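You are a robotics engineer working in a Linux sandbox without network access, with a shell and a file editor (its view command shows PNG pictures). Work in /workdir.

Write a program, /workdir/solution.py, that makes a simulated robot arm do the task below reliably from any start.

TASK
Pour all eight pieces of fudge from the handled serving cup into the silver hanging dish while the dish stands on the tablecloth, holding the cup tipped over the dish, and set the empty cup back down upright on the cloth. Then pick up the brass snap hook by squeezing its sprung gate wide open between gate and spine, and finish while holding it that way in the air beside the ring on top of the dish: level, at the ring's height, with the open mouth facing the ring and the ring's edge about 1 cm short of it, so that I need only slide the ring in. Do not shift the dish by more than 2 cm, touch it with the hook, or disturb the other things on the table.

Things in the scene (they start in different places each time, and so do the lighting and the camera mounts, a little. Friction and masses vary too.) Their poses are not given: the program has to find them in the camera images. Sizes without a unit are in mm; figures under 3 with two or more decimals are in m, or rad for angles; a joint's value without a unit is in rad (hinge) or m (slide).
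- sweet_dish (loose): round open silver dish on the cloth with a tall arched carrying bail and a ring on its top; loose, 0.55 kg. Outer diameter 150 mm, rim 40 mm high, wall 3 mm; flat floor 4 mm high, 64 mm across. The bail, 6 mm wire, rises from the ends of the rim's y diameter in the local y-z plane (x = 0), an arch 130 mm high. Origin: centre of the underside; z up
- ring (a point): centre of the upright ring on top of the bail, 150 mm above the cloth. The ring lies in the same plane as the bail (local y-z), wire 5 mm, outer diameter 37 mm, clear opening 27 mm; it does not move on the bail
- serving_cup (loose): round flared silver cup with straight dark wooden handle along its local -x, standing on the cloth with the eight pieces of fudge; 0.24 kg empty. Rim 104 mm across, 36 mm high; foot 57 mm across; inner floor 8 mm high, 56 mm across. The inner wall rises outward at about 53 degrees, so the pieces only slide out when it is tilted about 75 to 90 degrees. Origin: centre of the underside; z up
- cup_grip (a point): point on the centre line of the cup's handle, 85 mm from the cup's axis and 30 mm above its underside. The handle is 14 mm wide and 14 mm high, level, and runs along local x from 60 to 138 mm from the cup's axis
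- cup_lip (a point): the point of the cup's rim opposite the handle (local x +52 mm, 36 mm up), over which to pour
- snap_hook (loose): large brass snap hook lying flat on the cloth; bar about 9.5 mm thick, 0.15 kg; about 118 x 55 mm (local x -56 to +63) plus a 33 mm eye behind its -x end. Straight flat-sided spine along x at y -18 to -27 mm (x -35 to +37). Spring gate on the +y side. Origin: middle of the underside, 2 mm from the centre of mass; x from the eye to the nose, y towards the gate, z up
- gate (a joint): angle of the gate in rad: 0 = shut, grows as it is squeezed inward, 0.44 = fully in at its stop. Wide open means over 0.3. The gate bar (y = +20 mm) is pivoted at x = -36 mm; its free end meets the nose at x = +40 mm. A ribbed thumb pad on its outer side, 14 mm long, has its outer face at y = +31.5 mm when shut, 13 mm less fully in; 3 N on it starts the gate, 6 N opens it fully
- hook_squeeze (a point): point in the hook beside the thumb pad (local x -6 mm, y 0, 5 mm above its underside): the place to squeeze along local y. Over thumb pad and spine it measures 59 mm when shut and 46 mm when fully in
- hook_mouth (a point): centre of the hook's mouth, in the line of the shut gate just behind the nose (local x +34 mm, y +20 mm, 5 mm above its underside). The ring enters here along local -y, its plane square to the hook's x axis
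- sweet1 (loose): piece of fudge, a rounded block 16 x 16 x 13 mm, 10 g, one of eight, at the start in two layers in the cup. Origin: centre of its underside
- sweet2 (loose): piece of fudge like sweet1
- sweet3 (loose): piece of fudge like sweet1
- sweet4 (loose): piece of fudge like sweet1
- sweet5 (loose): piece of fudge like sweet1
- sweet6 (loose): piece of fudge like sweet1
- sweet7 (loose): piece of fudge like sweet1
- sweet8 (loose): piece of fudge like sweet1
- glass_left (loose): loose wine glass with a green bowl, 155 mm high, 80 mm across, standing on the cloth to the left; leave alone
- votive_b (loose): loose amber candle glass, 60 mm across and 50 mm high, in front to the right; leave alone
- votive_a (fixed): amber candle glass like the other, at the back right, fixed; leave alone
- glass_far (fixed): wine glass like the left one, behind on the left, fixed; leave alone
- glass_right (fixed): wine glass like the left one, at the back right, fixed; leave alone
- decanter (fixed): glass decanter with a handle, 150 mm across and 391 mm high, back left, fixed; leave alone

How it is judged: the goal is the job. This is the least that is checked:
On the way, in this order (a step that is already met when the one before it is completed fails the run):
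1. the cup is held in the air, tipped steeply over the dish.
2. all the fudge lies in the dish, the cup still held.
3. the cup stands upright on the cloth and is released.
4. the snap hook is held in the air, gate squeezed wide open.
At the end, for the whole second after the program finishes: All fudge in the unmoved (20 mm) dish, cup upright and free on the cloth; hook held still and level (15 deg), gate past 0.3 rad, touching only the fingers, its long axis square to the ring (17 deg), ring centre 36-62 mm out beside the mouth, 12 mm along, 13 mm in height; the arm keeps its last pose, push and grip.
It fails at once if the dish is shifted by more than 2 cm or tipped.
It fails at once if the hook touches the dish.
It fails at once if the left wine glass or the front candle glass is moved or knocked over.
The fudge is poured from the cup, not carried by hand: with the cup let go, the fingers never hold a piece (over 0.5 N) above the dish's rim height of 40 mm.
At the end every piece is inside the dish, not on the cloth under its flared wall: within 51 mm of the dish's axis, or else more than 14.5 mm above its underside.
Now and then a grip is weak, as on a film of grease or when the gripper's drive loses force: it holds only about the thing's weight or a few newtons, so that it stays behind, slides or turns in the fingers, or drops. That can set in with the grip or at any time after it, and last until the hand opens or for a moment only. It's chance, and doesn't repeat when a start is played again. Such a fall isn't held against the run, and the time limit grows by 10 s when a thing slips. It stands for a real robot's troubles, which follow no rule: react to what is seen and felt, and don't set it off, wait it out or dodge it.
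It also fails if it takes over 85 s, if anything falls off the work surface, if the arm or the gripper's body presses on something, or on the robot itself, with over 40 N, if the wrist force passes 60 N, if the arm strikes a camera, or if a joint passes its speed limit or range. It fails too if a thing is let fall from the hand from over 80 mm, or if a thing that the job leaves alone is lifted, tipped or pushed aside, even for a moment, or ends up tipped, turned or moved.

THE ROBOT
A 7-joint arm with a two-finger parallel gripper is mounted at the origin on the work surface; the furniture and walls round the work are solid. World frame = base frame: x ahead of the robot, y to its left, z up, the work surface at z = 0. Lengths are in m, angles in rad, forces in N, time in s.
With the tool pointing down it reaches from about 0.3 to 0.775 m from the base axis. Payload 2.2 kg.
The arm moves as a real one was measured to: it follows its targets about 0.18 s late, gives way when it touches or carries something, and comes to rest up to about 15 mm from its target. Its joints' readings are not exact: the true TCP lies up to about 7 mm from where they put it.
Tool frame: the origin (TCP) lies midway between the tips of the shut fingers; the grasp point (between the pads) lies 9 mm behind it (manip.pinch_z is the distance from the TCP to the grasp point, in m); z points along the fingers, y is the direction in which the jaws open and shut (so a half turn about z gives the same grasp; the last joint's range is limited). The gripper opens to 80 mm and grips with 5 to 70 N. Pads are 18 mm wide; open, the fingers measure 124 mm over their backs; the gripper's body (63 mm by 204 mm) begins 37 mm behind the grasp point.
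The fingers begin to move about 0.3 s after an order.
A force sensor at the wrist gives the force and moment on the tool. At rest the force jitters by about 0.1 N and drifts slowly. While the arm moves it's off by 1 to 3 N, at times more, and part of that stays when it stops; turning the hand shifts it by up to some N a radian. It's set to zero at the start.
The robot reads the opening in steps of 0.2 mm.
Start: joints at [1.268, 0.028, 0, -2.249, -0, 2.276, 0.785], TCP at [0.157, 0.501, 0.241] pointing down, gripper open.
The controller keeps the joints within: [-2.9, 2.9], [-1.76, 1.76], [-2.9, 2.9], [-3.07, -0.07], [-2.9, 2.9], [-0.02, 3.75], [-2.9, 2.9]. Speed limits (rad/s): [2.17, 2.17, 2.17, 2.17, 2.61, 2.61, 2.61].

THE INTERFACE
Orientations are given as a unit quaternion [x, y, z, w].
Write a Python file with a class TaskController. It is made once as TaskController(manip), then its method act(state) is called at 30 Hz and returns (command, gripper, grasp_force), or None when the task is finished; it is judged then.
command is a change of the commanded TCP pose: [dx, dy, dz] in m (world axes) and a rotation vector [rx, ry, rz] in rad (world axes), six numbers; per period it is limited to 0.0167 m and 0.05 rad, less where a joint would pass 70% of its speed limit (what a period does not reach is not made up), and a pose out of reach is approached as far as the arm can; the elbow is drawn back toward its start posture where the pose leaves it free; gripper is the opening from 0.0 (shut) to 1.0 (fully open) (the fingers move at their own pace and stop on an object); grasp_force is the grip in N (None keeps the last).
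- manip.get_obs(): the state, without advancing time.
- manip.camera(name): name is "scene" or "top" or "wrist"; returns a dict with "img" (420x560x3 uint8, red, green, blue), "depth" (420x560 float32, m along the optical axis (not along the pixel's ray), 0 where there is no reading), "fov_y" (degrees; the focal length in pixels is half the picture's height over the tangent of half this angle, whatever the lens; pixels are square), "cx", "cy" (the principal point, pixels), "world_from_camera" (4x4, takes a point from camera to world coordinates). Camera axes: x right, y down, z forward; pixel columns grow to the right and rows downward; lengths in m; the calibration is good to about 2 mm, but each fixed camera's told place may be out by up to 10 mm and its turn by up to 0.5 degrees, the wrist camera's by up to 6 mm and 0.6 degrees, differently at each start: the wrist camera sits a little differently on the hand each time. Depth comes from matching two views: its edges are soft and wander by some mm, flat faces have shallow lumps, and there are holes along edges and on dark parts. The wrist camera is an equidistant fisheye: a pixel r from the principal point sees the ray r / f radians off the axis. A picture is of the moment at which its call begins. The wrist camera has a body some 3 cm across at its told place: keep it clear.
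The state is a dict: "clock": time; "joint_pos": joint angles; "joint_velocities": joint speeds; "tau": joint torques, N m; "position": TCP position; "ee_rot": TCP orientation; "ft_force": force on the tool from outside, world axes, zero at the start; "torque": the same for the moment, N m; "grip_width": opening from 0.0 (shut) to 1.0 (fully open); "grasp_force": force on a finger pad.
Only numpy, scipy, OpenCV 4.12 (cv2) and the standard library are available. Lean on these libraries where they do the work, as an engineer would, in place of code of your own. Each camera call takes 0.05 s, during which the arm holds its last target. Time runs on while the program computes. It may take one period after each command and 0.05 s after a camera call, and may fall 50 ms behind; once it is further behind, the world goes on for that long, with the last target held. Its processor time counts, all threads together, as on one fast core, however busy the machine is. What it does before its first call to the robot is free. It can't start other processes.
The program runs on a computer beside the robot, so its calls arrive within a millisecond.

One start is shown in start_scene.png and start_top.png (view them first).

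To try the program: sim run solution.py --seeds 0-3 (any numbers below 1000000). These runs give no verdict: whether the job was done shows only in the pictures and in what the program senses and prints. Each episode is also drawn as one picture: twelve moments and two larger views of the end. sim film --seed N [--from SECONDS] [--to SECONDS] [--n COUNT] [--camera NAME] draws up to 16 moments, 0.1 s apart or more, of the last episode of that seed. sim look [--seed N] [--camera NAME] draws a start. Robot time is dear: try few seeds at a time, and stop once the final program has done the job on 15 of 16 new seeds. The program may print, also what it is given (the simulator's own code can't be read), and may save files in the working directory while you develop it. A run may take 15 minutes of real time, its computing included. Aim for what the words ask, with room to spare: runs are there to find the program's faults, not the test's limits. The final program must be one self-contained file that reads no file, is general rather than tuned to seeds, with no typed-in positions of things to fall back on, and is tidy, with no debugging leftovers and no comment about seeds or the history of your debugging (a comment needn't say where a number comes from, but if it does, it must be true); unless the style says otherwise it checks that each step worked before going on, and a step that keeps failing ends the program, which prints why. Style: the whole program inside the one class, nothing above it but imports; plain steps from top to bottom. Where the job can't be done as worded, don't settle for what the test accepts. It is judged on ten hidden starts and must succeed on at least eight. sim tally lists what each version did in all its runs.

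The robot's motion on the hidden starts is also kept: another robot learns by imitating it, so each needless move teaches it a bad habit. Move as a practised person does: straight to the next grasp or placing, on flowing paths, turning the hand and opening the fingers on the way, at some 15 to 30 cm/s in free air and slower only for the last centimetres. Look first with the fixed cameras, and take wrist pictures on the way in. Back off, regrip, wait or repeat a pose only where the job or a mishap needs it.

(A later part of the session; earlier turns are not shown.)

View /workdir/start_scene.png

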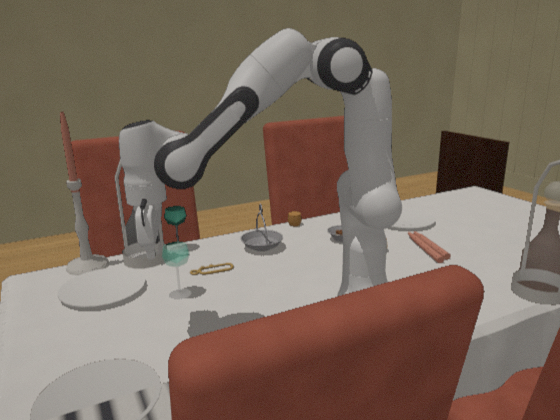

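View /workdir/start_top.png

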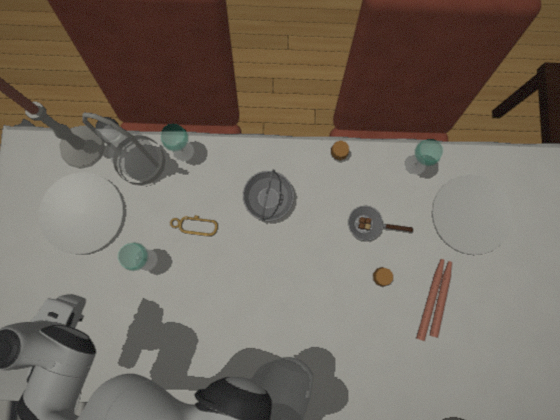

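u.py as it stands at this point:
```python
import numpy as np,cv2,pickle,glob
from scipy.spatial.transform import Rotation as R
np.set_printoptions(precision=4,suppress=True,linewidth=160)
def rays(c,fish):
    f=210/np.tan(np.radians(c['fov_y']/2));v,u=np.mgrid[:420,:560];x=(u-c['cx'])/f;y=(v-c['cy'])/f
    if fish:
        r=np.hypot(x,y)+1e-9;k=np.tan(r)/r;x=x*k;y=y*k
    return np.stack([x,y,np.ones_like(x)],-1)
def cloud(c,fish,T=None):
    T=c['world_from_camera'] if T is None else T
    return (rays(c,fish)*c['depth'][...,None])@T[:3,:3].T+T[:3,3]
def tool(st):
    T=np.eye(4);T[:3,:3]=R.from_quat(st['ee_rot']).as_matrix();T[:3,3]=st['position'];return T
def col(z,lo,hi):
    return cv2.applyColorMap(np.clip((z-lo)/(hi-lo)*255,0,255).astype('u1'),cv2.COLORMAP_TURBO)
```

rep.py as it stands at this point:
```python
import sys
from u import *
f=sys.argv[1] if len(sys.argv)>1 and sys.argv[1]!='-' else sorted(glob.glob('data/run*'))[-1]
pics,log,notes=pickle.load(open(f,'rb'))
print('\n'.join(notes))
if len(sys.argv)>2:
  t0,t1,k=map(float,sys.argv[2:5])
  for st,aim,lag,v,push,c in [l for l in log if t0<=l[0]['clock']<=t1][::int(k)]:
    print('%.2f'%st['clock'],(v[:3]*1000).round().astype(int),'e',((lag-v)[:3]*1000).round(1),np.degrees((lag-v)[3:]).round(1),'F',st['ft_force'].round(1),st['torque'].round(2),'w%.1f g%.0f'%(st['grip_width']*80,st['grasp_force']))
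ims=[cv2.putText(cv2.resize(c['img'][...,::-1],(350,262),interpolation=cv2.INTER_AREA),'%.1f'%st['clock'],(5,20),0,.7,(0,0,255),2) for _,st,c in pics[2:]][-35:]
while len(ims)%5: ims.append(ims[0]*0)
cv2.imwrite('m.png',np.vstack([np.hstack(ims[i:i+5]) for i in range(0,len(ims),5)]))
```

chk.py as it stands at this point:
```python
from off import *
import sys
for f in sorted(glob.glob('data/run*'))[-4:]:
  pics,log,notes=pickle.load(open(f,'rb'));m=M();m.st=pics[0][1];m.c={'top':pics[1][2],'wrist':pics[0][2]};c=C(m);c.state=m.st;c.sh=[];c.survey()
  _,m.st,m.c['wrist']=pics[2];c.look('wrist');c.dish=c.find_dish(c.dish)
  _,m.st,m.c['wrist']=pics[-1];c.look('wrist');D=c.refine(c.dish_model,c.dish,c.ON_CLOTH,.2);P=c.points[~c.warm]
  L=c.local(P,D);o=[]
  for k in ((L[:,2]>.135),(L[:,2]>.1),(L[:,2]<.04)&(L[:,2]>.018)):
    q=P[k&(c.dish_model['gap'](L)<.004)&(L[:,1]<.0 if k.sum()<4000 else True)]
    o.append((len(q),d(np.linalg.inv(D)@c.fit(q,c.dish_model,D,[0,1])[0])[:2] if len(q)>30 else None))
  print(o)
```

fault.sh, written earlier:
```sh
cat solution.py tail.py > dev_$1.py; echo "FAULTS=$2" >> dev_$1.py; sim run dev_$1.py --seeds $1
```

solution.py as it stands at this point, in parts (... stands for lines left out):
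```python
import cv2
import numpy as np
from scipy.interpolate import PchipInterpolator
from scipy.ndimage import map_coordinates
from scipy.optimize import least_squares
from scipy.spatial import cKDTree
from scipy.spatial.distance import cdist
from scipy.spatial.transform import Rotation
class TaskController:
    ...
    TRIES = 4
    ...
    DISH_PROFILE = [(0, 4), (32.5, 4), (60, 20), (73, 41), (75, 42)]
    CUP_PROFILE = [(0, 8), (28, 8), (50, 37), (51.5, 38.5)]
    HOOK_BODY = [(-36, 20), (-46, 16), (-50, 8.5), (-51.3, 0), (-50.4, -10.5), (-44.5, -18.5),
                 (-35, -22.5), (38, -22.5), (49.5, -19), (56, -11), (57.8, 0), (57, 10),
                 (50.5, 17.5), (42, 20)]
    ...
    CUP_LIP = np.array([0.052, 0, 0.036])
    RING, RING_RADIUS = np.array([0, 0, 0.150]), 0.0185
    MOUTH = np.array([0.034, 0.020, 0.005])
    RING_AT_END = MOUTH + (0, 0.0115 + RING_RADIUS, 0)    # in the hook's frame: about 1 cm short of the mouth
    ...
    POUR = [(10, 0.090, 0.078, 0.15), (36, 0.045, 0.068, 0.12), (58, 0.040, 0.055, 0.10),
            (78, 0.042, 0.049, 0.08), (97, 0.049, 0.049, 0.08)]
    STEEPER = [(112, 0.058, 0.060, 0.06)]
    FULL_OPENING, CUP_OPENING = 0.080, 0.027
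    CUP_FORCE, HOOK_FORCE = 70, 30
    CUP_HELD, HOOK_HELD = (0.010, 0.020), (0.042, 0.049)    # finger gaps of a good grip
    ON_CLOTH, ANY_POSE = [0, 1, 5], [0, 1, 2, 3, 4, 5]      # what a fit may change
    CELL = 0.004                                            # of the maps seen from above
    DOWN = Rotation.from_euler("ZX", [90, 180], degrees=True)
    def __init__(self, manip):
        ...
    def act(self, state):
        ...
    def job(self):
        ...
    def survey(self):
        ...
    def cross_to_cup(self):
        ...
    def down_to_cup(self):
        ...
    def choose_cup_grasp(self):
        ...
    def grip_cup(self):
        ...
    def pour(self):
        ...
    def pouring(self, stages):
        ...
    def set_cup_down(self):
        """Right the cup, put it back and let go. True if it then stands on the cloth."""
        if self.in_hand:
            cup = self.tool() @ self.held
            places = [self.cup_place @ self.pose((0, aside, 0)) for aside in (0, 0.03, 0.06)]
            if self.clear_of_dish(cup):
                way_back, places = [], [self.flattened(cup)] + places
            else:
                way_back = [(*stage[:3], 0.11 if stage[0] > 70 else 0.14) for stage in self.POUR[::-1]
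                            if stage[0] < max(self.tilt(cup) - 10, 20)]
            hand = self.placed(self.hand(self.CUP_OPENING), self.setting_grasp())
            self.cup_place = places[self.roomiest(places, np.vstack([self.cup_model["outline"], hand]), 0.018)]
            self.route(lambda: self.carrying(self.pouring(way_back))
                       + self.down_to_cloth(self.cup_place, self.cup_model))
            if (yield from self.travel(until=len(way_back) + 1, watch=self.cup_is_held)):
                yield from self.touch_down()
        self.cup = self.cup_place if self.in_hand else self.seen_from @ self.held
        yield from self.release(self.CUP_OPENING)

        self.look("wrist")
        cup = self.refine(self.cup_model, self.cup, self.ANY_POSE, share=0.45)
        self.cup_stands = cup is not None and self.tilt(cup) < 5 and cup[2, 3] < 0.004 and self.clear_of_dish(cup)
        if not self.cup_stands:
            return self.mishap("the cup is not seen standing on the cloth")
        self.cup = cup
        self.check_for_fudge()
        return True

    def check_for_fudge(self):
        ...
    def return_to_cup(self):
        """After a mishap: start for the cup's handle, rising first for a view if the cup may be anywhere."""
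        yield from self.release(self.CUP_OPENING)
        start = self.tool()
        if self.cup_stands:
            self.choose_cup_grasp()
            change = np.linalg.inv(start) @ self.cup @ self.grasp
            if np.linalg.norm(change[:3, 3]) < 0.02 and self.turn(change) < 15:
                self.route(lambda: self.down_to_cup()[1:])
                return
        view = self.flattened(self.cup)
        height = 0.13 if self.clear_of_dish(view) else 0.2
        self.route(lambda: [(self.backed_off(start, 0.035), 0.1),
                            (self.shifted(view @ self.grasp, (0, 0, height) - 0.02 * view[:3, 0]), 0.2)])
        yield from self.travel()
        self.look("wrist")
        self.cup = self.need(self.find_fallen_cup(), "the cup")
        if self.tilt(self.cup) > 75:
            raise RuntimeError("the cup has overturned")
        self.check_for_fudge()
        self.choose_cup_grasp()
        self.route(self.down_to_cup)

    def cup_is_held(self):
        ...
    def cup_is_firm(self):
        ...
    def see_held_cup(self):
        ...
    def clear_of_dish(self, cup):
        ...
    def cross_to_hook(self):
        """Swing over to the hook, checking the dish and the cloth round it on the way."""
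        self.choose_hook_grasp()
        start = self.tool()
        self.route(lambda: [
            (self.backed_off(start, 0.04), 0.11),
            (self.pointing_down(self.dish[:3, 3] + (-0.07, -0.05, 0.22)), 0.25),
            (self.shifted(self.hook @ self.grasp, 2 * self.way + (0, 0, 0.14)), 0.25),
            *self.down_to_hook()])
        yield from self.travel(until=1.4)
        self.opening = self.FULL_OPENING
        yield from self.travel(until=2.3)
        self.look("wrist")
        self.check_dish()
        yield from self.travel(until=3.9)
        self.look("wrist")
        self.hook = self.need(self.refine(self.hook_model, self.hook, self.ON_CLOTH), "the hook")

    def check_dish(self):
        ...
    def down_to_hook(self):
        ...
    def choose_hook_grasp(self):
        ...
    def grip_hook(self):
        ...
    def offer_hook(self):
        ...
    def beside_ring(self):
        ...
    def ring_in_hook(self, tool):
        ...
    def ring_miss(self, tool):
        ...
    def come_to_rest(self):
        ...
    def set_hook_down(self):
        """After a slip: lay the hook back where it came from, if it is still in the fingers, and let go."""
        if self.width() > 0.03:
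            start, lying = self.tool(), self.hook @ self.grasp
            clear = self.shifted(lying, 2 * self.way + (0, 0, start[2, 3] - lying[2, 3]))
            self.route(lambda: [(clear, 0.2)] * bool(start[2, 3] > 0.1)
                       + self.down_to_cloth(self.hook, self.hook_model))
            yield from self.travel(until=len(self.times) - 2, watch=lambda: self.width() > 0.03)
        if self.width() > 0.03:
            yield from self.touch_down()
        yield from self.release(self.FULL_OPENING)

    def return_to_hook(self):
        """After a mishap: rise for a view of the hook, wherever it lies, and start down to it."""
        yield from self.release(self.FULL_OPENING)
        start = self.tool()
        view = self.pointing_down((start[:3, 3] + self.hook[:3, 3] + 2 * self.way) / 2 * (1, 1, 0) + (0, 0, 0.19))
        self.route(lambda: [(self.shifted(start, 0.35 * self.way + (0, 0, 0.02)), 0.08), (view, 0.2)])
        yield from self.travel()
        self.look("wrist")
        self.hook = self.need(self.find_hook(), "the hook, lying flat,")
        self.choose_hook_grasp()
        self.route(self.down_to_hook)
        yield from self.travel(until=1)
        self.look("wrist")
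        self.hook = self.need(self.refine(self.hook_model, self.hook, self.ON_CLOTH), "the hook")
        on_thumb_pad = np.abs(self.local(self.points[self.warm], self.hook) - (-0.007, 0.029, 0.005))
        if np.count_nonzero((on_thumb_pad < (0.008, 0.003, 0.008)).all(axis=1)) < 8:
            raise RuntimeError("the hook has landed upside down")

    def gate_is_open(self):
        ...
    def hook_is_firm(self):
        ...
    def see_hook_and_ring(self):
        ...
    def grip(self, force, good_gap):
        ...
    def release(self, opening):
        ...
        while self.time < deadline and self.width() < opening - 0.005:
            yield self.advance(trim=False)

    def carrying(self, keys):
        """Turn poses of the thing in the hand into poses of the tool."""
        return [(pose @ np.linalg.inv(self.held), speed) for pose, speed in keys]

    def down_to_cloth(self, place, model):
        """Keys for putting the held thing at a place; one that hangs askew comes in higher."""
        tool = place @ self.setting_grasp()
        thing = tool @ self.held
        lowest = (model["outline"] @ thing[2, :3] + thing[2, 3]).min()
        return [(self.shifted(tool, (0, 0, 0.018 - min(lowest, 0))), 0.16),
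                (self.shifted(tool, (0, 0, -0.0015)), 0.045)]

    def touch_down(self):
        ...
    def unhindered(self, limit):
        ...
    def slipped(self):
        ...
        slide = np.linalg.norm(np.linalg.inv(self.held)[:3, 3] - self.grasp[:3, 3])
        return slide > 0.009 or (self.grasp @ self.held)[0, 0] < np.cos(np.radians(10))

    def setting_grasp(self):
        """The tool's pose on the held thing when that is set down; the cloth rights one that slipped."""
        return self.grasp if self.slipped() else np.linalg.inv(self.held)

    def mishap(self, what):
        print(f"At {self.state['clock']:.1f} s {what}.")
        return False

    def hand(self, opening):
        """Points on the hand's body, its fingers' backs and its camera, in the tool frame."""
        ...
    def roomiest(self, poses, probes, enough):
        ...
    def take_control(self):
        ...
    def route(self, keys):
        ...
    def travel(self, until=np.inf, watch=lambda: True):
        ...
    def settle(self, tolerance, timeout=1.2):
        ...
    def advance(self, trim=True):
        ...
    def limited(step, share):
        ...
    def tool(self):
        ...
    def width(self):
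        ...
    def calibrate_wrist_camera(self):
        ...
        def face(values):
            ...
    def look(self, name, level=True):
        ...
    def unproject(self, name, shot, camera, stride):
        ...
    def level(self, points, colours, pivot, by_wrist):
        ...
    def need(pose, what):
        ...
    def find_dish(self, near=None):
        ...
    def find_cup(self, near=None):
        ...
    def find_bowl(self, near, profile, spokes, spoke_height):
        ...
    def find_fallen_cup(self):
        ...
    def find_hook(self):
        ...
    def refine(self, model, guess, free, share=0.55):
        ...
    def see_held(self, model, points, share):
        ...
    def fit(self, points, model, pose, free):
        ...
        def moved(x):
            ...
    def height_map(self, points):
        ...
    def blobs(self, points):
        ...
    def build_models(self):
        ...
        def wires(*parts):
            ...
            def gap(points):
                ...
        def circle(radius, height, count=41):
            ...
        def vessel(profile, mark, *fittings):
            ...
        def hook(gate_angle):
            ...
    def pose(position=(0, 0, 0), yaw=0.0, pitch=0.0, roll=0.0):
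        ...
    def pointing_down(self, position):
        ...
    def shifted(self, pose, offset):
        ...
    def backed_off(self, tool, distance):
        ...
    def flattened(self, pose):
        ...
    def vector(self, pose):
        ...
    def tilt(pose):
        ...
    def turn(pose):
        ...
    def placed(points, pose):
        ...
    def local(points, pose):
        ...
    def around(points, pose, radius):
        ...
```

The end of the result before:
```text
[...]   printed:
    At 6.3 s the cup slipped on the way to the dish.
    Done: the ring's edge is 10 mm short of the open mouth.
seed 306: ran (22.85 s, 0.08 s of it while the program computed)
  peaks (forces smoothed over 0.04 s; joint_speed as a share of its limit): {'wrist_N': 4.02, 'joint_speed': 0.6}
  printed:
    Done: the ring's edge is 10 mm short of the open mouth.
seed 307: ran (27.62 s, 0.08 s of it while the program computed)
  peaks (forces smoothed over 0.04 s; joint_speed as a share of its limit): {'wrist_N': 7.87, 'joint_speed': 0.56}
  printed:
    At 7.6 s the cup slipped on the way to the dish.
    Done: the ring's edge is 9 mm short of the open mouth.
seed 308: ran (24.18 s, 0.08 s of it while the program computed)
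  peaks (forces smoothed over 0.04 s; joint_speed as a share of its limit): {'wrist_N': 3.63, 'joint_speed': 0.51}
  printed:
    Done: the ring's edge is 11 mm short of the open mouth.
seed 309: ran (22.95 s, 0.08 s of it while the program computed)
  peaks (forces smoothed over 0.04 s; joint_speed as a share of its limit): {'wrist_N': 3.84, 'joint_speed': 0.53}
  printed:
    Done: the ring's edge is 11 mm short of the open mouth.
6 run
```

```bash
cd /workdir && a=$(sim film --seed 304 --from 5.5 --to 8.3 --n 8 --camera wrist|cut -d' ' -f2); b=$(sim film --seed 305 --from 5.6 --to 8.4 --n 8 --camera wrist|cut -d' ' -f2); c=$(sim film --seed 307 --from 6.4 --to 9.9 --n 8 --camera wrist|cut -d' ' -f2); python3 - $a $b $c <<'E'
import cv2,sys,numpy as np
rows=[]
for f in sys.argv[1:]:
    im=cv2.imread(f); t=[im[300*(i//3):300*(i//3)+300,400*(i%3):400*(i%3)+400] for i in range(8)]
    for x in t: x[20:36,90:190]=x[0:16,0:100]
    rows.append(np.hstack([x[20:250,90:310] for x in t]))
cv2.imwrite('m.png',np.vstack(rows))
E
```

View /workdir/m.png

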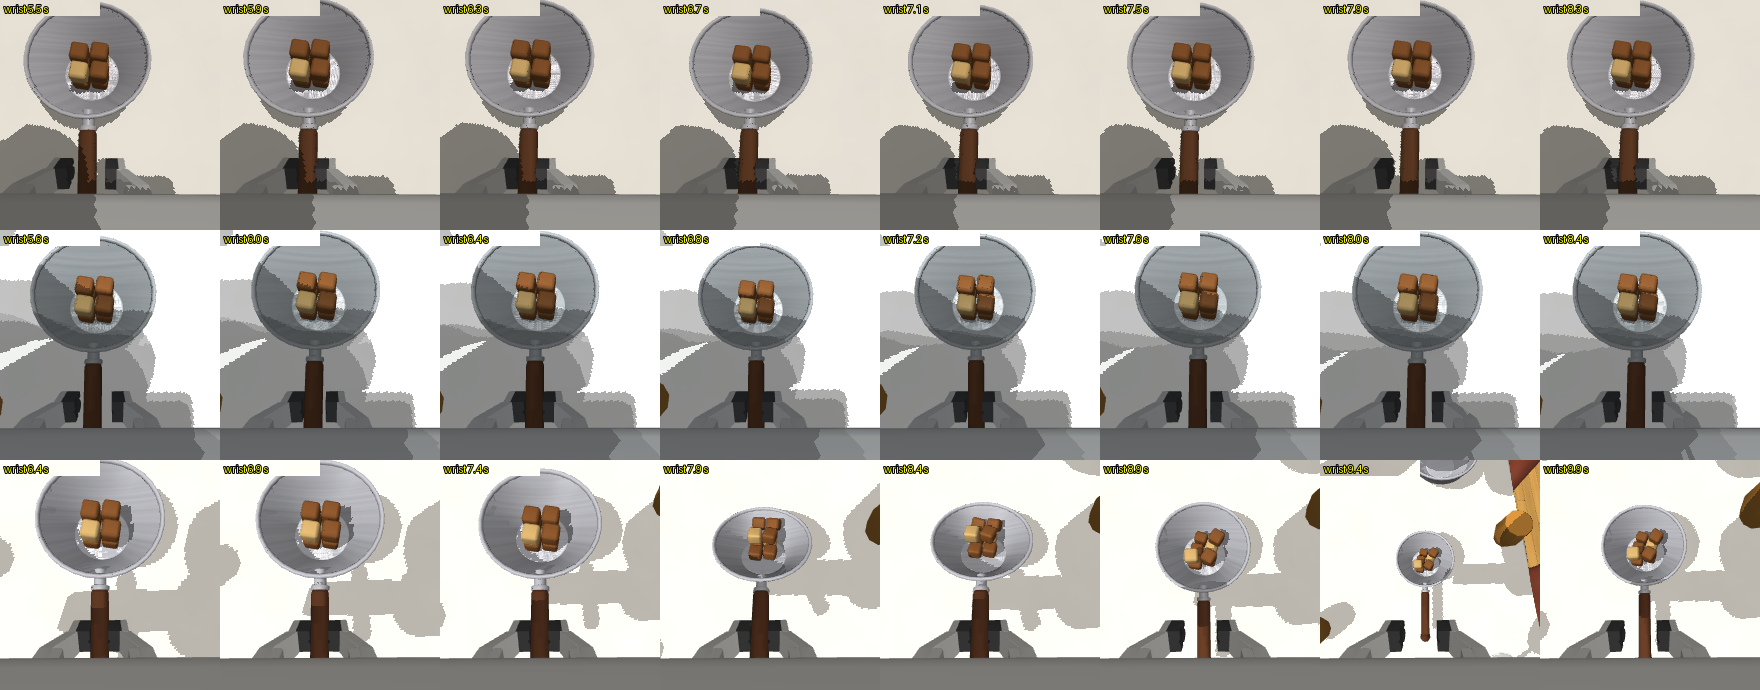

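```bash
cd /workdir && cp solution.py sol_v19.py && python3 - <<'E'
exec(open('ed.py').read())
rep("""            cup = self.tool() @ self.held
            places =""","""            start = self.tool()
            cup = start @ self.held
            places =""")
rep("self.down_to_cloth(self.cup_place, self.cup_model))","self.down_to_cloth(start, self.cup_place, self.cup_model))")
rep("self.down_to_cloth(self.hook, self.hook_model))","self.down_to_cloth(start, self.hook, self.hook_model))")
rep("def down_to_cloth(self, place, model):","def down_to_cloth(self, start, place, model):")
rep("""        return [(self.shifted(tool, (0, 0, 0.018 - min(lowest, 0))), 0.16),
                (self.shifted(tool, (0, 0, -0.0015)), 0.045)]
""","""        above = min(0.018 - min(lowest, 0), np.linalg.norm((start - tool)[:3, 3]))
        return [(self.shifted(tool, (0, 0, above)), 0.16), (self.shifted(tool, (0, 0, -0.0015)), 0.045)]
""")
rep("""            change = np.linalg.inv(start) @ self.cup @ self.grasp
            if np.linalg.norm(change[:3, 3]) < 0.02 and self.turn(change) < 15:
                self.route(lambda: self.down_to_cup()[1:])
                return
""","""            if self.is_near(self.cup @ self.grasp, (0.03, 0.012, 0.03)):
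                self.route(lambda: self.down_to_cup()[-1:])
            else:
                self.route(lambda: [(self.backed_off(start, 0.03), 0.1), *self.down_to_cup()])
            return
""")
rep('''        """After a mishap: rise for a view of the hook, wherever it lies, and start down to it."""
        yield from self.release(self.FULL_OPENING)
''','''        """After a mishap: start for the hook, rising first for a view unless it lies between the fingers."""
        yield from self.release(self.FULL_OPENING)
        self.look("wrist")
        lying = self.refine(self.hook_model, self.hook, self.ON_CLOTH)
        if lying is not None:
            self.hook = lying
            self.choose_hook_grasp()
            if self.is_near(self.hook @ self.grasp, (0.02, 0.012, 0.004)):
                self.route(lambda: self.down_to_hook()[-1:])
                return
''')
rep('''    def mishap(self, what):''','''    def is_near(self, tool, tolerances):
        change = np.linalg.inv(self.tool()) @ tool
        return (np.abs(change[:3, 3]) < tolerances).all() and self.turn(change) < 15

    def mishap(self, what):''')
save()
E
cat > zz.py <<'E'
from u import *
pics,log,notes=pickle.load(open(sorted(glob.glob('data/run*'))[-1],'rb'))
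print(' '.join('%.1f:%.0f/%.0f'%(l[0]['clock'],l[3][2]*1e3,l[0]['grip_width']*80) for l in log[120::6]))
E
bash fault.sh 213 "{'cup':(0.15,30,'weak'),'hook':(0.05,30,'weak')}"; python3 zz.py;  python3 rep.py - | cut -c1-170 | tail -24; bash fault.sh 214 "{'cup':(1.1,30,'weak'),'hook':(1.0,30,'weak')}"; python3 zz.py; python3 rep.py - | cut -c1-170 | tail -24
```

```text
seed 213: ran (27.12 s, 0.06 s of it while the program computed)
  peaks (forces smoothed over 0.04 s; joint_speed as a share of its limit): {'wrist_N': 6.79, 'joint_speed': 0.53}
  printed:
    cup grasp [-91.3, -0.0, 23.0, 0.0, -25.0, 180.0]
    At 6.1 s the cup slipped on the way to the dish.
    cup grasp [-91.3, -0.0, 23.0, 0.0, -25.0, 180.0]
    At 20.4 s the hook slipped on the way to the ring.
    Done: the ring's edge is 11 mm short of the open mouth.
    ring in hook [35.  49.8  6.1] tilt 0.1 w 45.6 maxerr [14. 10. 10.]
    data/run_17992261332.pkl
seed 213 drawn, picture: /workdir/pics/film_61_213.png
1 run
4.2:154/27 4.4:117/27 4.7:79/27 4.9:49/27 5.1:38/27 5.3:29/27 5.5:24/27 5.7:23/27 5.9:22/14 6.1:22/13 6.3:24/14 6.5:24/13 6.7:24/13 6.9:24/23 7.1:24/27 7.3:24/27 7.5:25/13 7.7:25/13 7.9:25/13 8.2:38/13 8.4:55/13 8.6:69/13 8.8:79/13 9.1:91/13 9.3:98/13 9.5:120/13 9.7:136/13 10.0:150/13 10.2:159/13 10.4:173/13 10.6:182/13 10.9:182/13 11.1:187/13 11.3:190/13 11.5:191/13 11.8:190/13 12.0:190/13 12.2:190/13 12.4:183/13 12.7:167/13 12.9:151/13 13.1:138/13 13.3:121/13 13.6:94/13 13.8:81/13 14.0:68/13 14.2:57/13 14.5:47/13 14.7:38/13 14.9:25/13 15.1:25/13 15.3:24/13 15.5:25/20 15.7:26/27 15.9:39/27 16.1:71/27 16.3:101/27 16.5:132/27 16.7:164/27 16.9:191/43 17.1:208/62 17.3:216/79 17.6:215/80 17.8:203/80 18.0:178/80 18.2:151/80 18.4:124/80 18.6:73/80 18.8:44/80 19.0:28/80 19.2:17/80 19.4:6/80 19.6:2/80 19.8:2/80 20.0:2/65 20.2:2/46 20.4:2/51 20.6:2/52 20.8:2/52 21.0:2/50 21.2:2/46 21.4:2/52 21.6:0/71 21.9:1/80 22.1:1/80 22.3:1/80 22.5:2/80 22.7:3/79 22.9:3/61 23.1:3/46 23.3:3/46 23.5:6/46 23.7:30/46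 23.9:63/46 24.1:98/46 24.4:135/46 24.6:147/46 24.8:147/46 25.0:149/46 25.2:148/46 25.4:146/46 25.6:146/46
12.06 fit 6 [606.4, -66.5, 94.6, 48.2, 86.9, -37.5] 0.77 [-91.9, 0.0, 24.2, -0.0, -25.0, 179.8] w 13.3
12.51 fit 6 [585.7, -79.2, 83.6, 84.0, 62.0, -0.3] 0.8 [-91.8, -0.0, 24.4, 0.0, -25.2, -179.9] w 13.3
12.96 fit 6 [574.6, -83.1, 69.1, 81.5, 38.0, 1.0] 0.8 [-91.6, -0.2, 24.4, 0.1, -25.6, 179.9] w 13.3
13.41 fit 6 [559.1, -104.4, 60.0, 78.8, 16.5, 0.6] 0.8 [-91.5, 0.0, 24.4, 0.0, -25.7, 179.9] w 13.3
13.86 fit 6 [546.7, -156.5, 41.2, 71.2, 6.2, -0.4] 0.8 [-91.6, -0.3, 24.4, 0.3, -25.8, 179.6] w 13.3
14.31 fit 6 [503.9, -219.0, 27.2, 58.9, 0.4, 0.1] 0.8 [-91.5, -0.1, 24.4, 0.1, -25.8, 179.7] w 13.3
15.49 fit 6 [496.0, -227.3, 0.6, 54.8, -0.2, -0.6] 0.83 [-90.6, -1.6, 25.0, 0.5, -26.2, -179.9] w 22.6
15.49 route [0.   0.39 1.68 2.58 3.01 3.5  3.87]
17.48 fit 3 [589.5, 21.1, 0.0, 85.9, 0.0, 0.0] 1.0  w 80.0
18.46 fit 3 [481.3, 232.7, 0.0, -72.7, 0.0, 0.0] 1.0  w 80.0
20.27 route [0.   0.3  0.62 1.26 2.01]
20.38 route [0.   0.15 0.35]
21.01 fault over
21.68 fit 3 [477.7, 232.8, 0.0, -72.2, 0.0, 0.0] 0.73  w 77.1
21.68 route [0.   0.15]
23.09 route [0.   0.32 0.64 1.27 2.03]
23.62 fit 6 [492.2, 227.1, 15.9, -69.7, -0.4, 0.7] 0.8 [-6.0, -4.0, 2.5, 177.5, -0.1, -179.7] w 45.6
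24.18 fit 6 [507.2, 157.4, 107.2, -78.4, -0.2, 0.1] 0.8 [-6.1, -4.0, 2.4, 177.6, -0.2, -179.9] w 45.6
24.59 fit 3 [590.1, 22.7, 0.0, 86.1, 0.0, 0.0] 0.48  w 45.6
24.59 fit 6 [515.0, 99.4, 144.3, -93.3, 0.3, 0.3] 0.8 [-6.2, -4.0, 2.4, 177.5, -0.2, -179.6] w 45.6
25.68 fit 3 [590.0, 22.1, 0.0, 86.2, 0.0, 0.0] 0.65  w 45.6
25.68 fit 6 [542.8, 60.9, 144.0, -94.1, 0.1, -0.0] 0.8 [-6.1, -4.0, 2.4, 177.6, -0.2, -179.6] w 45.6
25.68 fit 3 [590.0, 22.2, 0.0, 86.2, 0.0, 0.0] 0.68  w 45.6
25.68 fit 6 [542.9, 60.7, 144.0, -94.1, 0.1, 0.1] 0.8 [-6.1, -4.1, 2.4, 177.6, -0.2, -179.5] w 45.6
seed 214: ran (32.4 s, 0.12 s of it while the program computed)
  peaks (forces smoothed over 0.04 s; joint_speed as a share of its limit): {'wrist_N': 4.84, 'joint_speed': 0.62}
  printed:
    cup grasp [-91.3, -0.0, 23.0, 0.0, -25.0, 180.0]
    At 7.1 s the cup slipped on the way to the dish.
    cup grasp [-91.3, -0.0, 23.0, 0.0, -25.0, 180.0]
    At 24.5 s the hook slipped on the way to the ring.
    Done: the ring's edge is 10 mm short of the open mouth.
    ring in hook [33.6 48.8  7.3] tilt 0.1 w 45.8 maxerr [16. 16. 16.]
    data/run_17992262021.pkl
seed 214 drawn, picture: /workdir/pics/film_62_214.png
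1 run
4.2:149/27 4.5:107/27 4.7:70/27 4.9:46/27 5.1:35/27 5.3:27/27 5.5:24/27 5.7:23/26 5.9:22/13 6.1:22/13 6.3:25/13 6.5:42/13 6.7:60/13 7.0:80/13 7.2:87/14 7.4:85/14 7.6:75/14 7.9:88/14 8.1:89/14 8.3:65/14 8.5:23/14 8.7:19/13 8.9:18/13 9.1:20/27 9.3:22/27 9.5:21/27 9.7:20/27 9.9:20/27 10.1:22/27 10.3:23/26 10.5:23/13 10.7:24/13 10.9:27/13 11.2:46/13 11.4:62/13 11.6:81/13 11.8:85/13 12.1:91/13 12.3:106/13 12.5:131/13 12.7:145/13 13.0:156/13 13.2:164/13 13.4:172/13 13.6:180/13 13.9:187/13 14.1:194/13 14.3:192/13 14.5:190/13 14.8:194/13 15.0:190/13 15.2:182/13 15.4:186/13 15.7:173/13 15.9:164/13 16.1:142/13 16.3:123/13 16.6:100/13 16.8:84/13 17.0:66/13 17.2:52/13 17.4:44/13 17.6:40/13 17.8:33/13 18.0:24/13 18.2:24/13 18.4:24/17 18.7:26/27 18.9:34/27 19.1:65/27 19.3:97/27 19.5:132/27 19.7:169/27 19.9:198/43 20.1:216/62 20.3:218/79 20.5:214/80 20.7:205/80 20.9:188/80 21.1:173/80 21.3:152/80 21.5:127/80 21.8:75/80 22.0:45/80 22.2:29/80 22.4:17/80 22.6:6/80 22.8:2/80 23.0:2/80 23.2:2/65 23.4:2/46 23.6:2/46 23.8:3/46 24.0:26/46 24.2:61/46 24.4:85/46 24.6:101/52 24.8:104/52 25.0:89/52 25.2:60/52 25.4:29/52 25.6:11/52 25.8:4/52 26.0:2/52 26.2:2/46 26.4:2/46 26.6:2/61 26.9:1/80 27.1:2/80 27.3:2/79 27.5:2/61 27.7:2/46 27.9:2/46 28.1:4/46 28.3:30/46 28.5:66/46 28.7:88/46 29.0:108/46 29.2:124/46 29.4:140/46 29.6:145/46 29.9:146/46 30.1:152/46 30.3:149/46 30.5:144/46 30.7:144/46 30.9:144/46
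15.57 fit 6 [574.9, -106.9, 85.1, 100.7, 62.3, -0.1] 0.74 [-91.5, -0.3, 22.9, 0.7, -25.5, 179.0] w 13.3
16.02 fit 6 [562.5, -114.0, 73.8, 97.3, 39.0, 1.3] 0.74 [-91.5, 0.6, 23.2, 0.1, -25.6, 179.0] w 13.3
16.48 fit 6 [557.3, -146.1, 56.5, 91.6, 18.0, -0.2] 0.74 [-91.3, 0.1, 23.1, 0.4, -25.9, 179.0] w 13.3
16.93 fit 6 [549.6, -181.7, 41.0, 79.1, 5.8, -0.1] 0.74 [-91.4, -0.6, 23.0, 0.9, -26.0, 179.1] w 13.3
18.48 fit 6 [499.4, -226.7, 0.6, 52.4, -0.3, -0.8] 0.74 [-90.4, -1.5, 24.6, 0.5, -26.0, 179.8] w 22.6
18.48 route [0.   0.4  1.54 2.76 3.19 3.68 4.05]
20.39 fit 3 [550.3, -12.9, 0.0, 103.6, 0.0, 0.0] 0.96  w 80.0
21.64 fit 3 [499.9, 284.4, 0.0, -106.3, 0.0, 0.0] 1.0  w 80.0
23.43 route [0.   0.28 0.61 1.74 2.5 ]
23.96 fit 6 [512.1, 275.5, 16.9, -102.7, 0.7, 0.8] 0.73 [-6.7, -4.3, 1.1, 176.0, 0.3, -179.8] w 45.8
24.48 route [0.   0.9  1.34]
26.11 fault over
26.77 fit 3 [495.6, 285.3, 0.0, -109.8, 0.0, 0.0] 0.73  w 77.4
26.77 route [0.   0.15]
27.69 route [0.   0.29 0.61 1.74 2.5 ]
28.23 fit 6 [505.1, 274.4, 15.6, -106.6, 0.4, 0.7] 0.73 [-7.9, -4.2, 1.4, 176.1, 0.2, -179.9] w 45.8
28.77 fit 6 [481.4, 200.2, 92.2, -101.1, -0.3, 0.0] 0.73 [-7.9, -4.2, 1.3, 176.1, 0.1, -180.0] w 45.8
29.32 fit 6 [459.2, 81.8, 134.9, -81.9, 0.2, 0.0] 0.73 [-7.9, -4.1, 1.3, 176.2, 0.2, -179.7] w 45.8
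29.68 fit 3 [551.3, -10.8, 0.0, 103.9, 0.0, 0.0] 0.46  w 45.8
29.68 fit 6 [453.2, 42.6, 144.1, -76.4, 0.5, 0.1] 0.73 [-7.8, -4.1, 1.3, 176.2, 0.2, -179.8] w 45.8
30.89 fit 3 [550.9, -11.5, 0.0, 104.0, 0.0, 0.0] 0.66  w 45.8
30.89 fit 6 [495.7, 9.7, 142.7, -76.2, 0.1, -0.3] 0.73 [-7.8, -4.1, 1.4, 176.3, 0.2, -180.0] w 45.8
30.89 fit 3 [550.9, -11.5, 0.0, 103.8, 0.0, 0.0] 0.66  w 45.8
30.89 fit 6 [495.6, 9.6, 142.7, -76.3, 0.1, 0.1] 0.73 [-7.8, -4.0, 1.4, 176.4, 0.2, -179.6] w 45.8
```

```bash
cd /workdir && awk 'length>118' solution.py; md5sum solution.py; sim run solution.py --seeds 400-405 | grep -v drawn
```

```text
5163a523c283c6ae6d55bf403d7664bd  solution.py
seed 400: ran (24.06 s, 0.09 s of it while the program computed)
  peaks (forces smoothed over 0.04 s; joint_speed as a share of its limit): {'wrist_N': 4.34, 'joint_speed': 0.58}
  printed:
    Done: the ring's edge is 11 mm short of the open mouth.
seed 401: ran (22.91 s, 0.07 s of it while the program computed)
  peaks (forces smoothed over 0.04 s; joint_speed as a share of its limit): {'wrist_N': 4.03, 'joint_speed': 0.68}
  printed:
    Done: the ring's edge is 9 mm short of the open mouth.
seed 402: ran (23.88 s, 0.1 s of it while the program computed)
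  peaks (forces smoothed over 0.04 s; joint_speed as a share of its limit): {'wrist_N': 3.75, 'joint_speed': 0.67}
  printed:
    Done: the ring's edge is 12 mm short of the open mouth.
seed 403: ran (23.7 s, 0.08 s of it while the program computed)
  peaks (forces smoothed over 0.04 s; joint_speed as a share of its limit): {'wrist_N': 3.98, 'joint_speed': 0.56}
  printed:
    Done: the ring's edge is 10 mm short of the open mouth.
seed 404: ran (22.96 s, 0.06 s of it while the program computed)
  peaks (forces smoothed over 0.04 s; joint_speed as a share of its limit): {'wrist_N': 4.39, 'joint_speed': 0.57}
  printed:
    Done: the ring's edge is 11 mm short of the open mouth.
seed 405: ran (24.32 s, 0.06 s of it while the program computed)
  peaks (forces smoothed over 0.04 s; joint_speed as a share of its limit): {'wrist_N': 3.45, 'joint_speed': 0.52}
  printed:
    Done: the ring's edge is 9 mm short of the open mouth.
6 run
```

```bash
cd /workdir && sim run solution.py --seeds 406-410 | grep -v drawn
```

```text
seed 406: ran (22.23 s, 0.07 s of it while the program computed)
  peaks (forces smoothed over 0.04 s; joint_speed as a share of its limit): {'wrist_N': 4.59, 'joint_speed': 0.62}
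  printed:
    Done: the ring's edge is 10 mm short of the open mouth.
seed 407: ran (23.28 s, 0.08 s of it while the program computed)
  peaks (forces smoothed over 0.04 s; joint_speed as a share of its limit): {'wrist_N': 3.74, 'joint_speed': 0.56}
  printed:
    Done: the ring's edge is 11 mm short of the open mouth.
seed 408: ran (22.9 s, 0.08 s of it while the program computed)
  peaks (forces smoothed over 0.04 s; joint_speed as a share of its limit): {'wrist_N': 4.65, 'joint_speed': 0.54}
  printed:
    Done: the ring's edge is 11 mm short of the open mouth.
seed 409: ran (24.34 s, 0.06 s of it while the program computed)
  peaks (forces smoothed over 0.04 s; joint_speed as a share of its limit): {'wrist_N': 3.71, 'joint_speed': 0.59}
  printed:
    Done: the ring's edge is 10 mm short of the open mouth.
seed 410: ran (26.19 s, 0.07 s of it while the program computed)
  peaks (forces smoothed over 0.04 s; joint_speed as a share of its limit): {'wrist_N': 4.35, 'joint_speed': 0.58}
  printed:
    At 6.2 s the cup slipped on the way to the dish.
    Done: the ring's edge is 11 mm short of the open mouth.
5 run
```

```bash
cd /workdir && sim run solution.py --seeds 411-415 | grep -v drawn; sim tally | tail -6
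```

```text
seed 411: ran (23.31 s, 0.09 s of it while the program computed)
  peaks (forces smoothed over 0.04 s; joint_speed as a share of its limit): {'wrist_N': 3.63, 'joint_speed': 0.69}
  printed:
    Done: the ring's edge is 10 mm short of the open mouth.
seed 412: ran (22.63 s, 0.08 s of it while the program computed)
  peaks (forces smoothed over 0.04 s; joint_speed as a share of its limit): {'wrist_N': 3.74, 'joint_speed': 0.52}
  printed:
    Done: the ring's edge is 11 mm short of the open mouth.
seed 413: ran (22.32 s, 0.09 s of it while the program computed)
  peaks (forces smoothed over 0.04 s; joint_speed as a share of its limit): {'wrist_N': 3.81, 'joint_speed': 0.56}
  printed:
    Done: the ring's edge is 12 mm short of the open mouth.
seed 414: ran (22.36 s, 0.07 s of it while the program computed)
  peaks (forces smoothed over 0.04 s; joint_speed as a share of its limit): {'wrist_N': 3.28, 'joint_speed': 0.55}
  printed:
    Done: the ring's edge is 11 mm short of the open mouth.
seed 415: ran (22.87 s, 0.07 s of it while the program computed)
  peaks (forces smoothed over 0.04 s; joint_speed as a share of its limit): {'wrist_N': 3.97, 'joint_speed': 0.5}
  printed:
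    Done: the ring's edge is 11 mm short of the open mouth.
5 run
version 17, dev_211.py: 1 runs, on seeds 211; peak wrist force 6 N, highest fall 36 mm, largest shift of a thing to be left alone 0 mm
version 18, dev_212.py: 1 runs, on seeds 212; peak wrist force 4 N, highest fall 15 mm, largest shift of a thing to be left alone 0 mm
version 19, solution.py: 10 runs, on seeds 300-309; peak wrist force 8 N, highest fall 40 mm, largest shift of a thing to be left alone 0 mm
version 20, dev_213.py: 1 runs, on seeds 213; peak wrist force 7 N, highest fall 38 mm, largest shift of a thing to be left alone 0 mm
version 21, dev_214.py: 1 runs, on seeds 214; peak wrist force 5 N, highest fall 51 mm, largest shift of a thing to be left alone 0 mm
version 22, solution.py as it stands: 16 runs, on seeds 400-415; peak wrist force 5 N, highest fall 53 mm, largest shift of a thing to be left alone 0 mm
```

```bash
cd /workdir && cat > chk.py <<'E'
import cv2,subprocess,glob,numpy as np
ends=dict(zip(range(400,416),[24.06,22.91,23.88,23.7,22.96,24.32,22.23,23.28,22.9,24.34,26.19,23.31,22.63,22.32,22.36,22.87]))
A=[];B=[]
for s,e in ends.items():
    f=subprocess.run(f'sim film --seed {s} --from {e-8.4:.1f} --to {e-7.2:.1f} --n 4 --camera wrist',shell=True,capture_output=True,text=True).stdout.split()[-1]
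    im=cv2.imread(f); cv2.imwrite(f'data/d{s}.png',im)
    film=cv2.imread(sorted(glob.glob(f'pics/film_*_{s}.png'))[-1])
    B.append(cv2.putText(np.hstack([cv2.resize(film[780:1020,200:450],(200,192)),cv2.resize(film[790:1020,700:1100],(300,192))]),str(s),(2,16),0,.6,(0,0,255),2))
print(im.shape)
cv2.imwrite('ends.png',np.vstack([np.hstack(B[i:i+4]) for i in range(0,16,4)]))
E
python3 chk.py
```

View /workdir/ends.png

```text
(900, 1200, 3)
```

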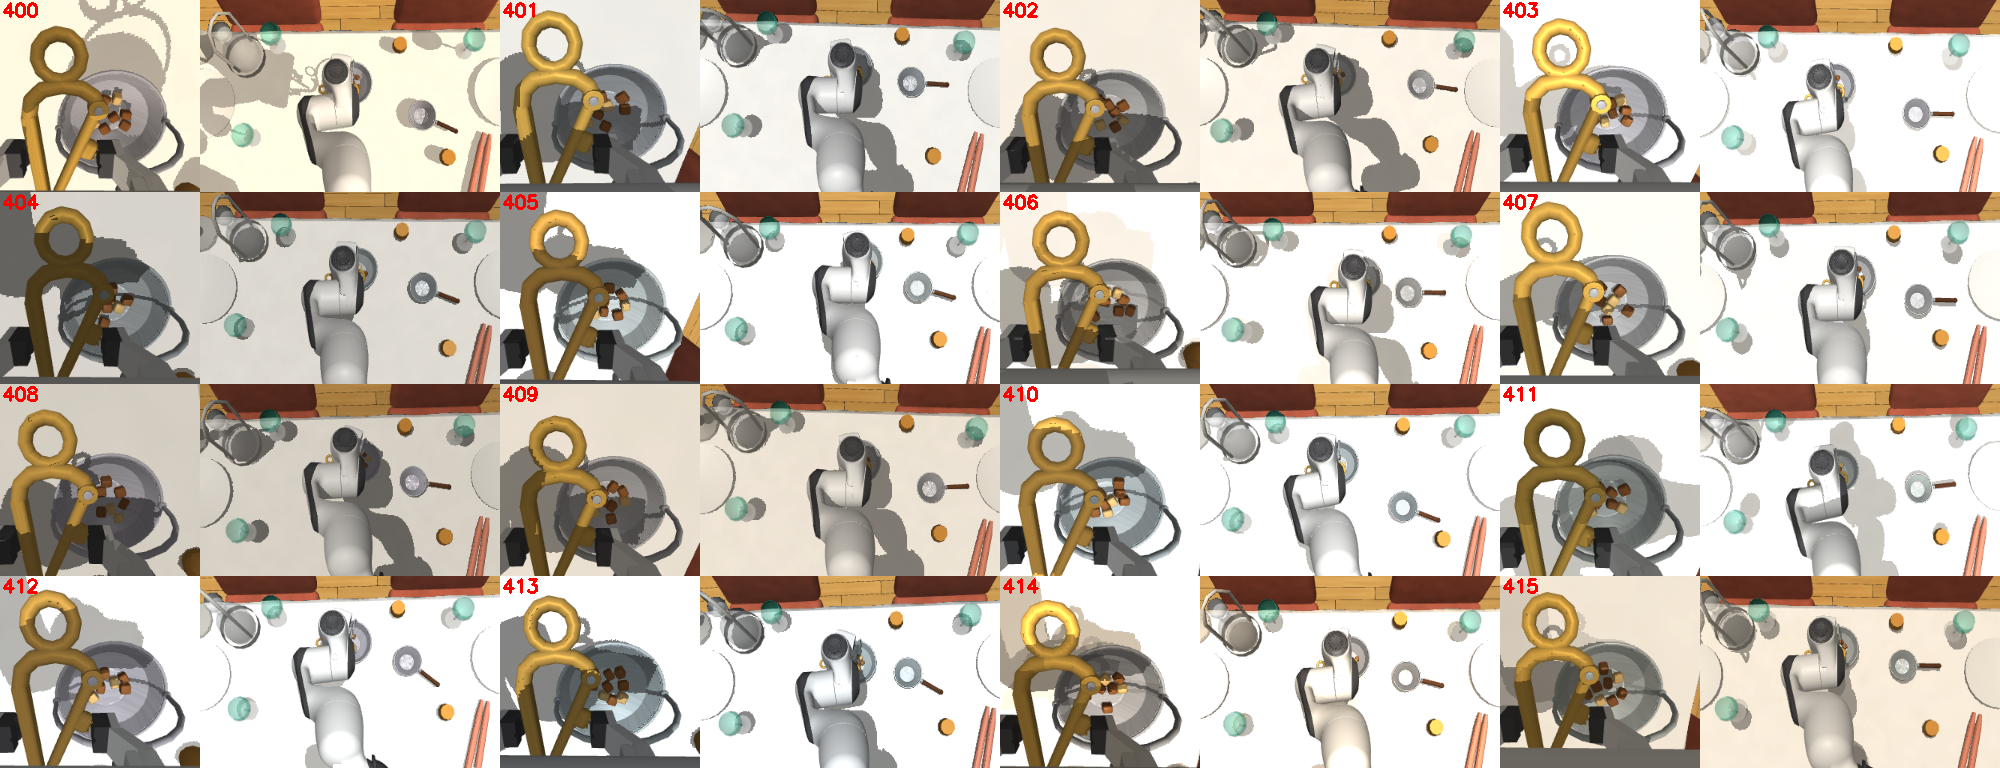

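```bash
cd /workdir && python3 - <<'E'
import cv2,numpy as np
T=[]
for s in range(400,416):
    im=cv2.imread(f'data/d{s}.png'); h,w=450,600
    t=[im[h*(i//2):h*(i//2)+h,w*(i%2):w*(i%2)+w] for i in range(4)]
    T.append(cv2.putText(np.hstack([x[0:260,270:430] for x in t[1:]]),str(s),(2,16),0,.6,(0,0,255),2))
cv2.imwrite('m.png',np.vstack([np.hstack(T[i:i+4]) for i in range(0,16,4)]))
E
```

View /workdir/m.png

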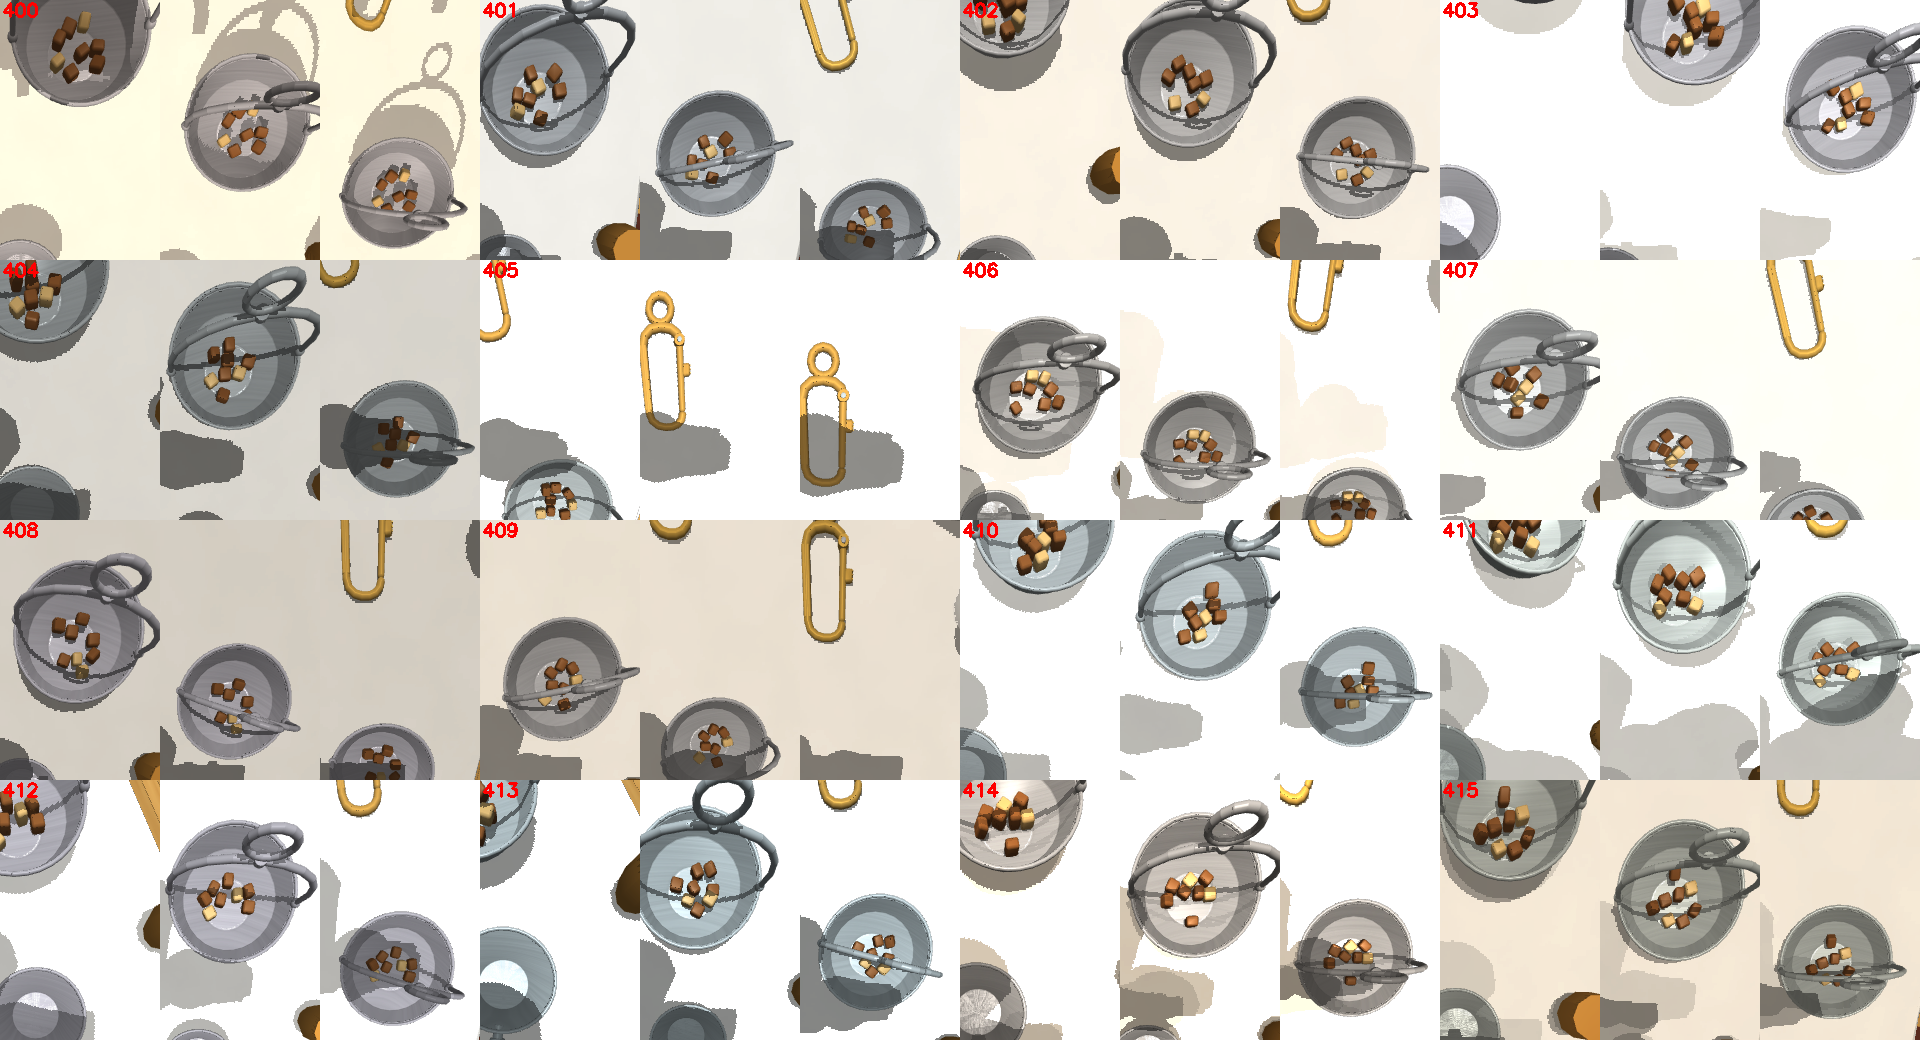

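```bash
cd /workdir && cp $(sim film --seed 405 --from 15.3 --to 24.3 --n 9 --camera wrist | cut -d' ' -f2) m.png; md5sum solution.py; head -34 solution.py; grep -n -i -E "seed|debug|open\(" solution.py
```

View /workdir/m.png

```text
5163a523c283c6ae6d55bf403d7664bd  solution.py
import cv2
import numpy as np
from scipy.interpolate import PchipInterpolator
from scipy.ndimage import map_coordinates
from scipy.optimize import least_squares
from scipy.spatial import cKDTree
from scipy.spatial.distance import cdist
from scipy.spatial.transform import Rotation


class TaskController:
    """Pours the fudge into the dish, then offers the opened snap hook to the dish's ring.

    Poses are 4x4 matrices in the robot's frame, with the cloth at z = 0. The steps are
    generators that yield one command per period; those that can fail return whether they worked.
    """

    TRIES = 4

    # Shapes, in mm: (radius, height) of the inner surfaces, (x, y) of the hook's centre line.
    DISH_PROFILE = [(0, 4), (32.5, 4), (60, 20), (73, 41), (75, 42)]
    CUP_PROFILE = [(0, 8), (28, 8), (50, 37), (51.5, 38.5)]
    HOOK_BODY = [(-36, 20), (-46, 16), (-50, 8.5), (-51.3, 0), (-50.4, -10.5), (-44.5, -18.5),
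                 (-35, -22.5), (38, -22.5), (49.5, -19), (56, -11), (57.8, 0), (57, 10),
                 (50.5, 17.5), (42, 20)]

    # Points on the cup, the dish and the hook, in m.
    CUP_LIP = np.array([0.052, 0, 0.036])
    RING, RING_RADIUS = np.array([0, 0, 0.150]), 0.0185
    MOUTH = np.array([0.034, 0.020, 0.005])
    RING_AT_END = MOUTH + (0, 0.0115 + RING_RADIUS, 0)    # in the hook's frame: about 1 cm short of the mouth

    # The pour: the cup's tilt in degrees, its lip's distance before the dish's axis, the lip's height, speed.
    POUR = [(10, 0.090, 0.078, 0.15), (36, 0.045, 0.068, 0.12), (58, 0.040, 0.055, 0.10),
334:        while quiet < 3 and self.time < deadline and self.gate_is_open():
339:        return self.gate_is_open()
379:    def gate_is_open(self):
383:        if self.gate_is_open() and self.time > self.seen_at + 0.5:
386:        return self.gate_is_open()
```

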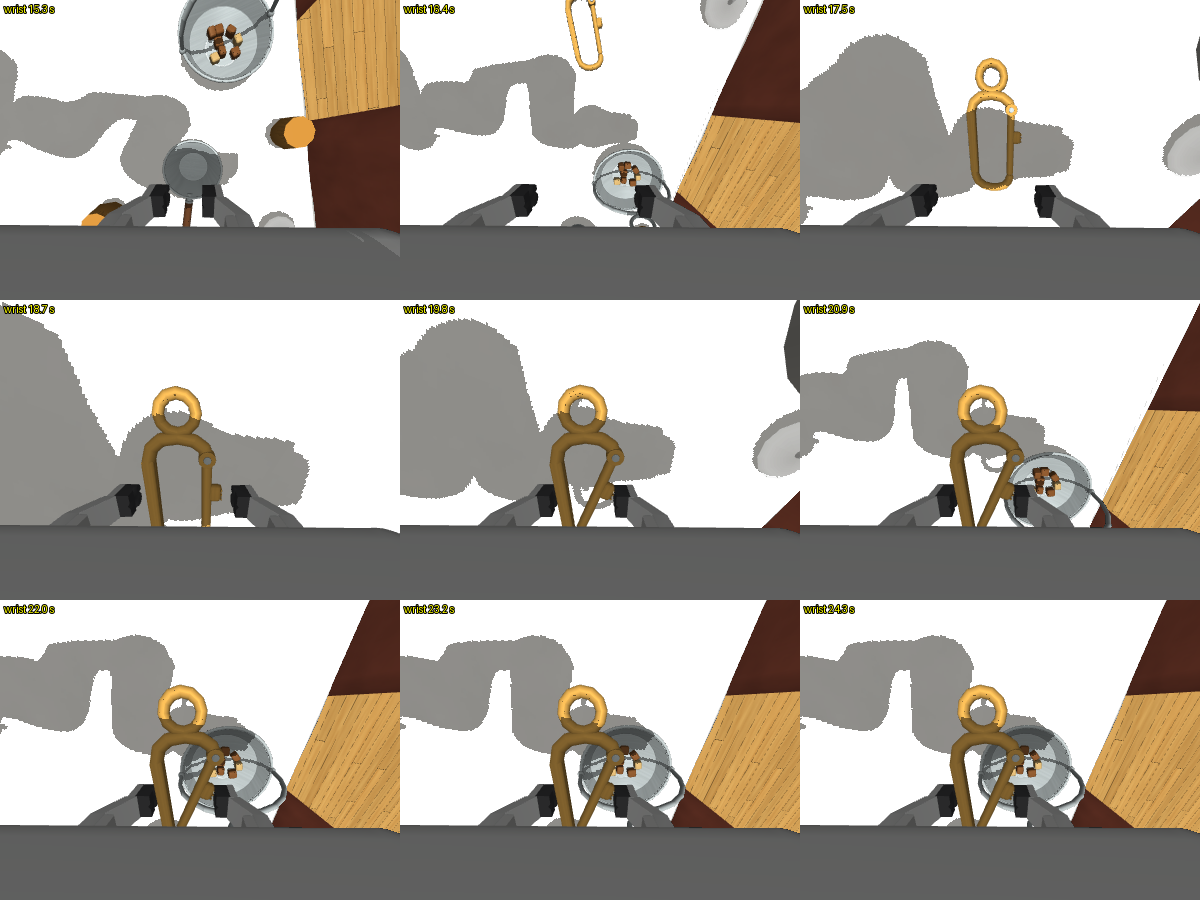

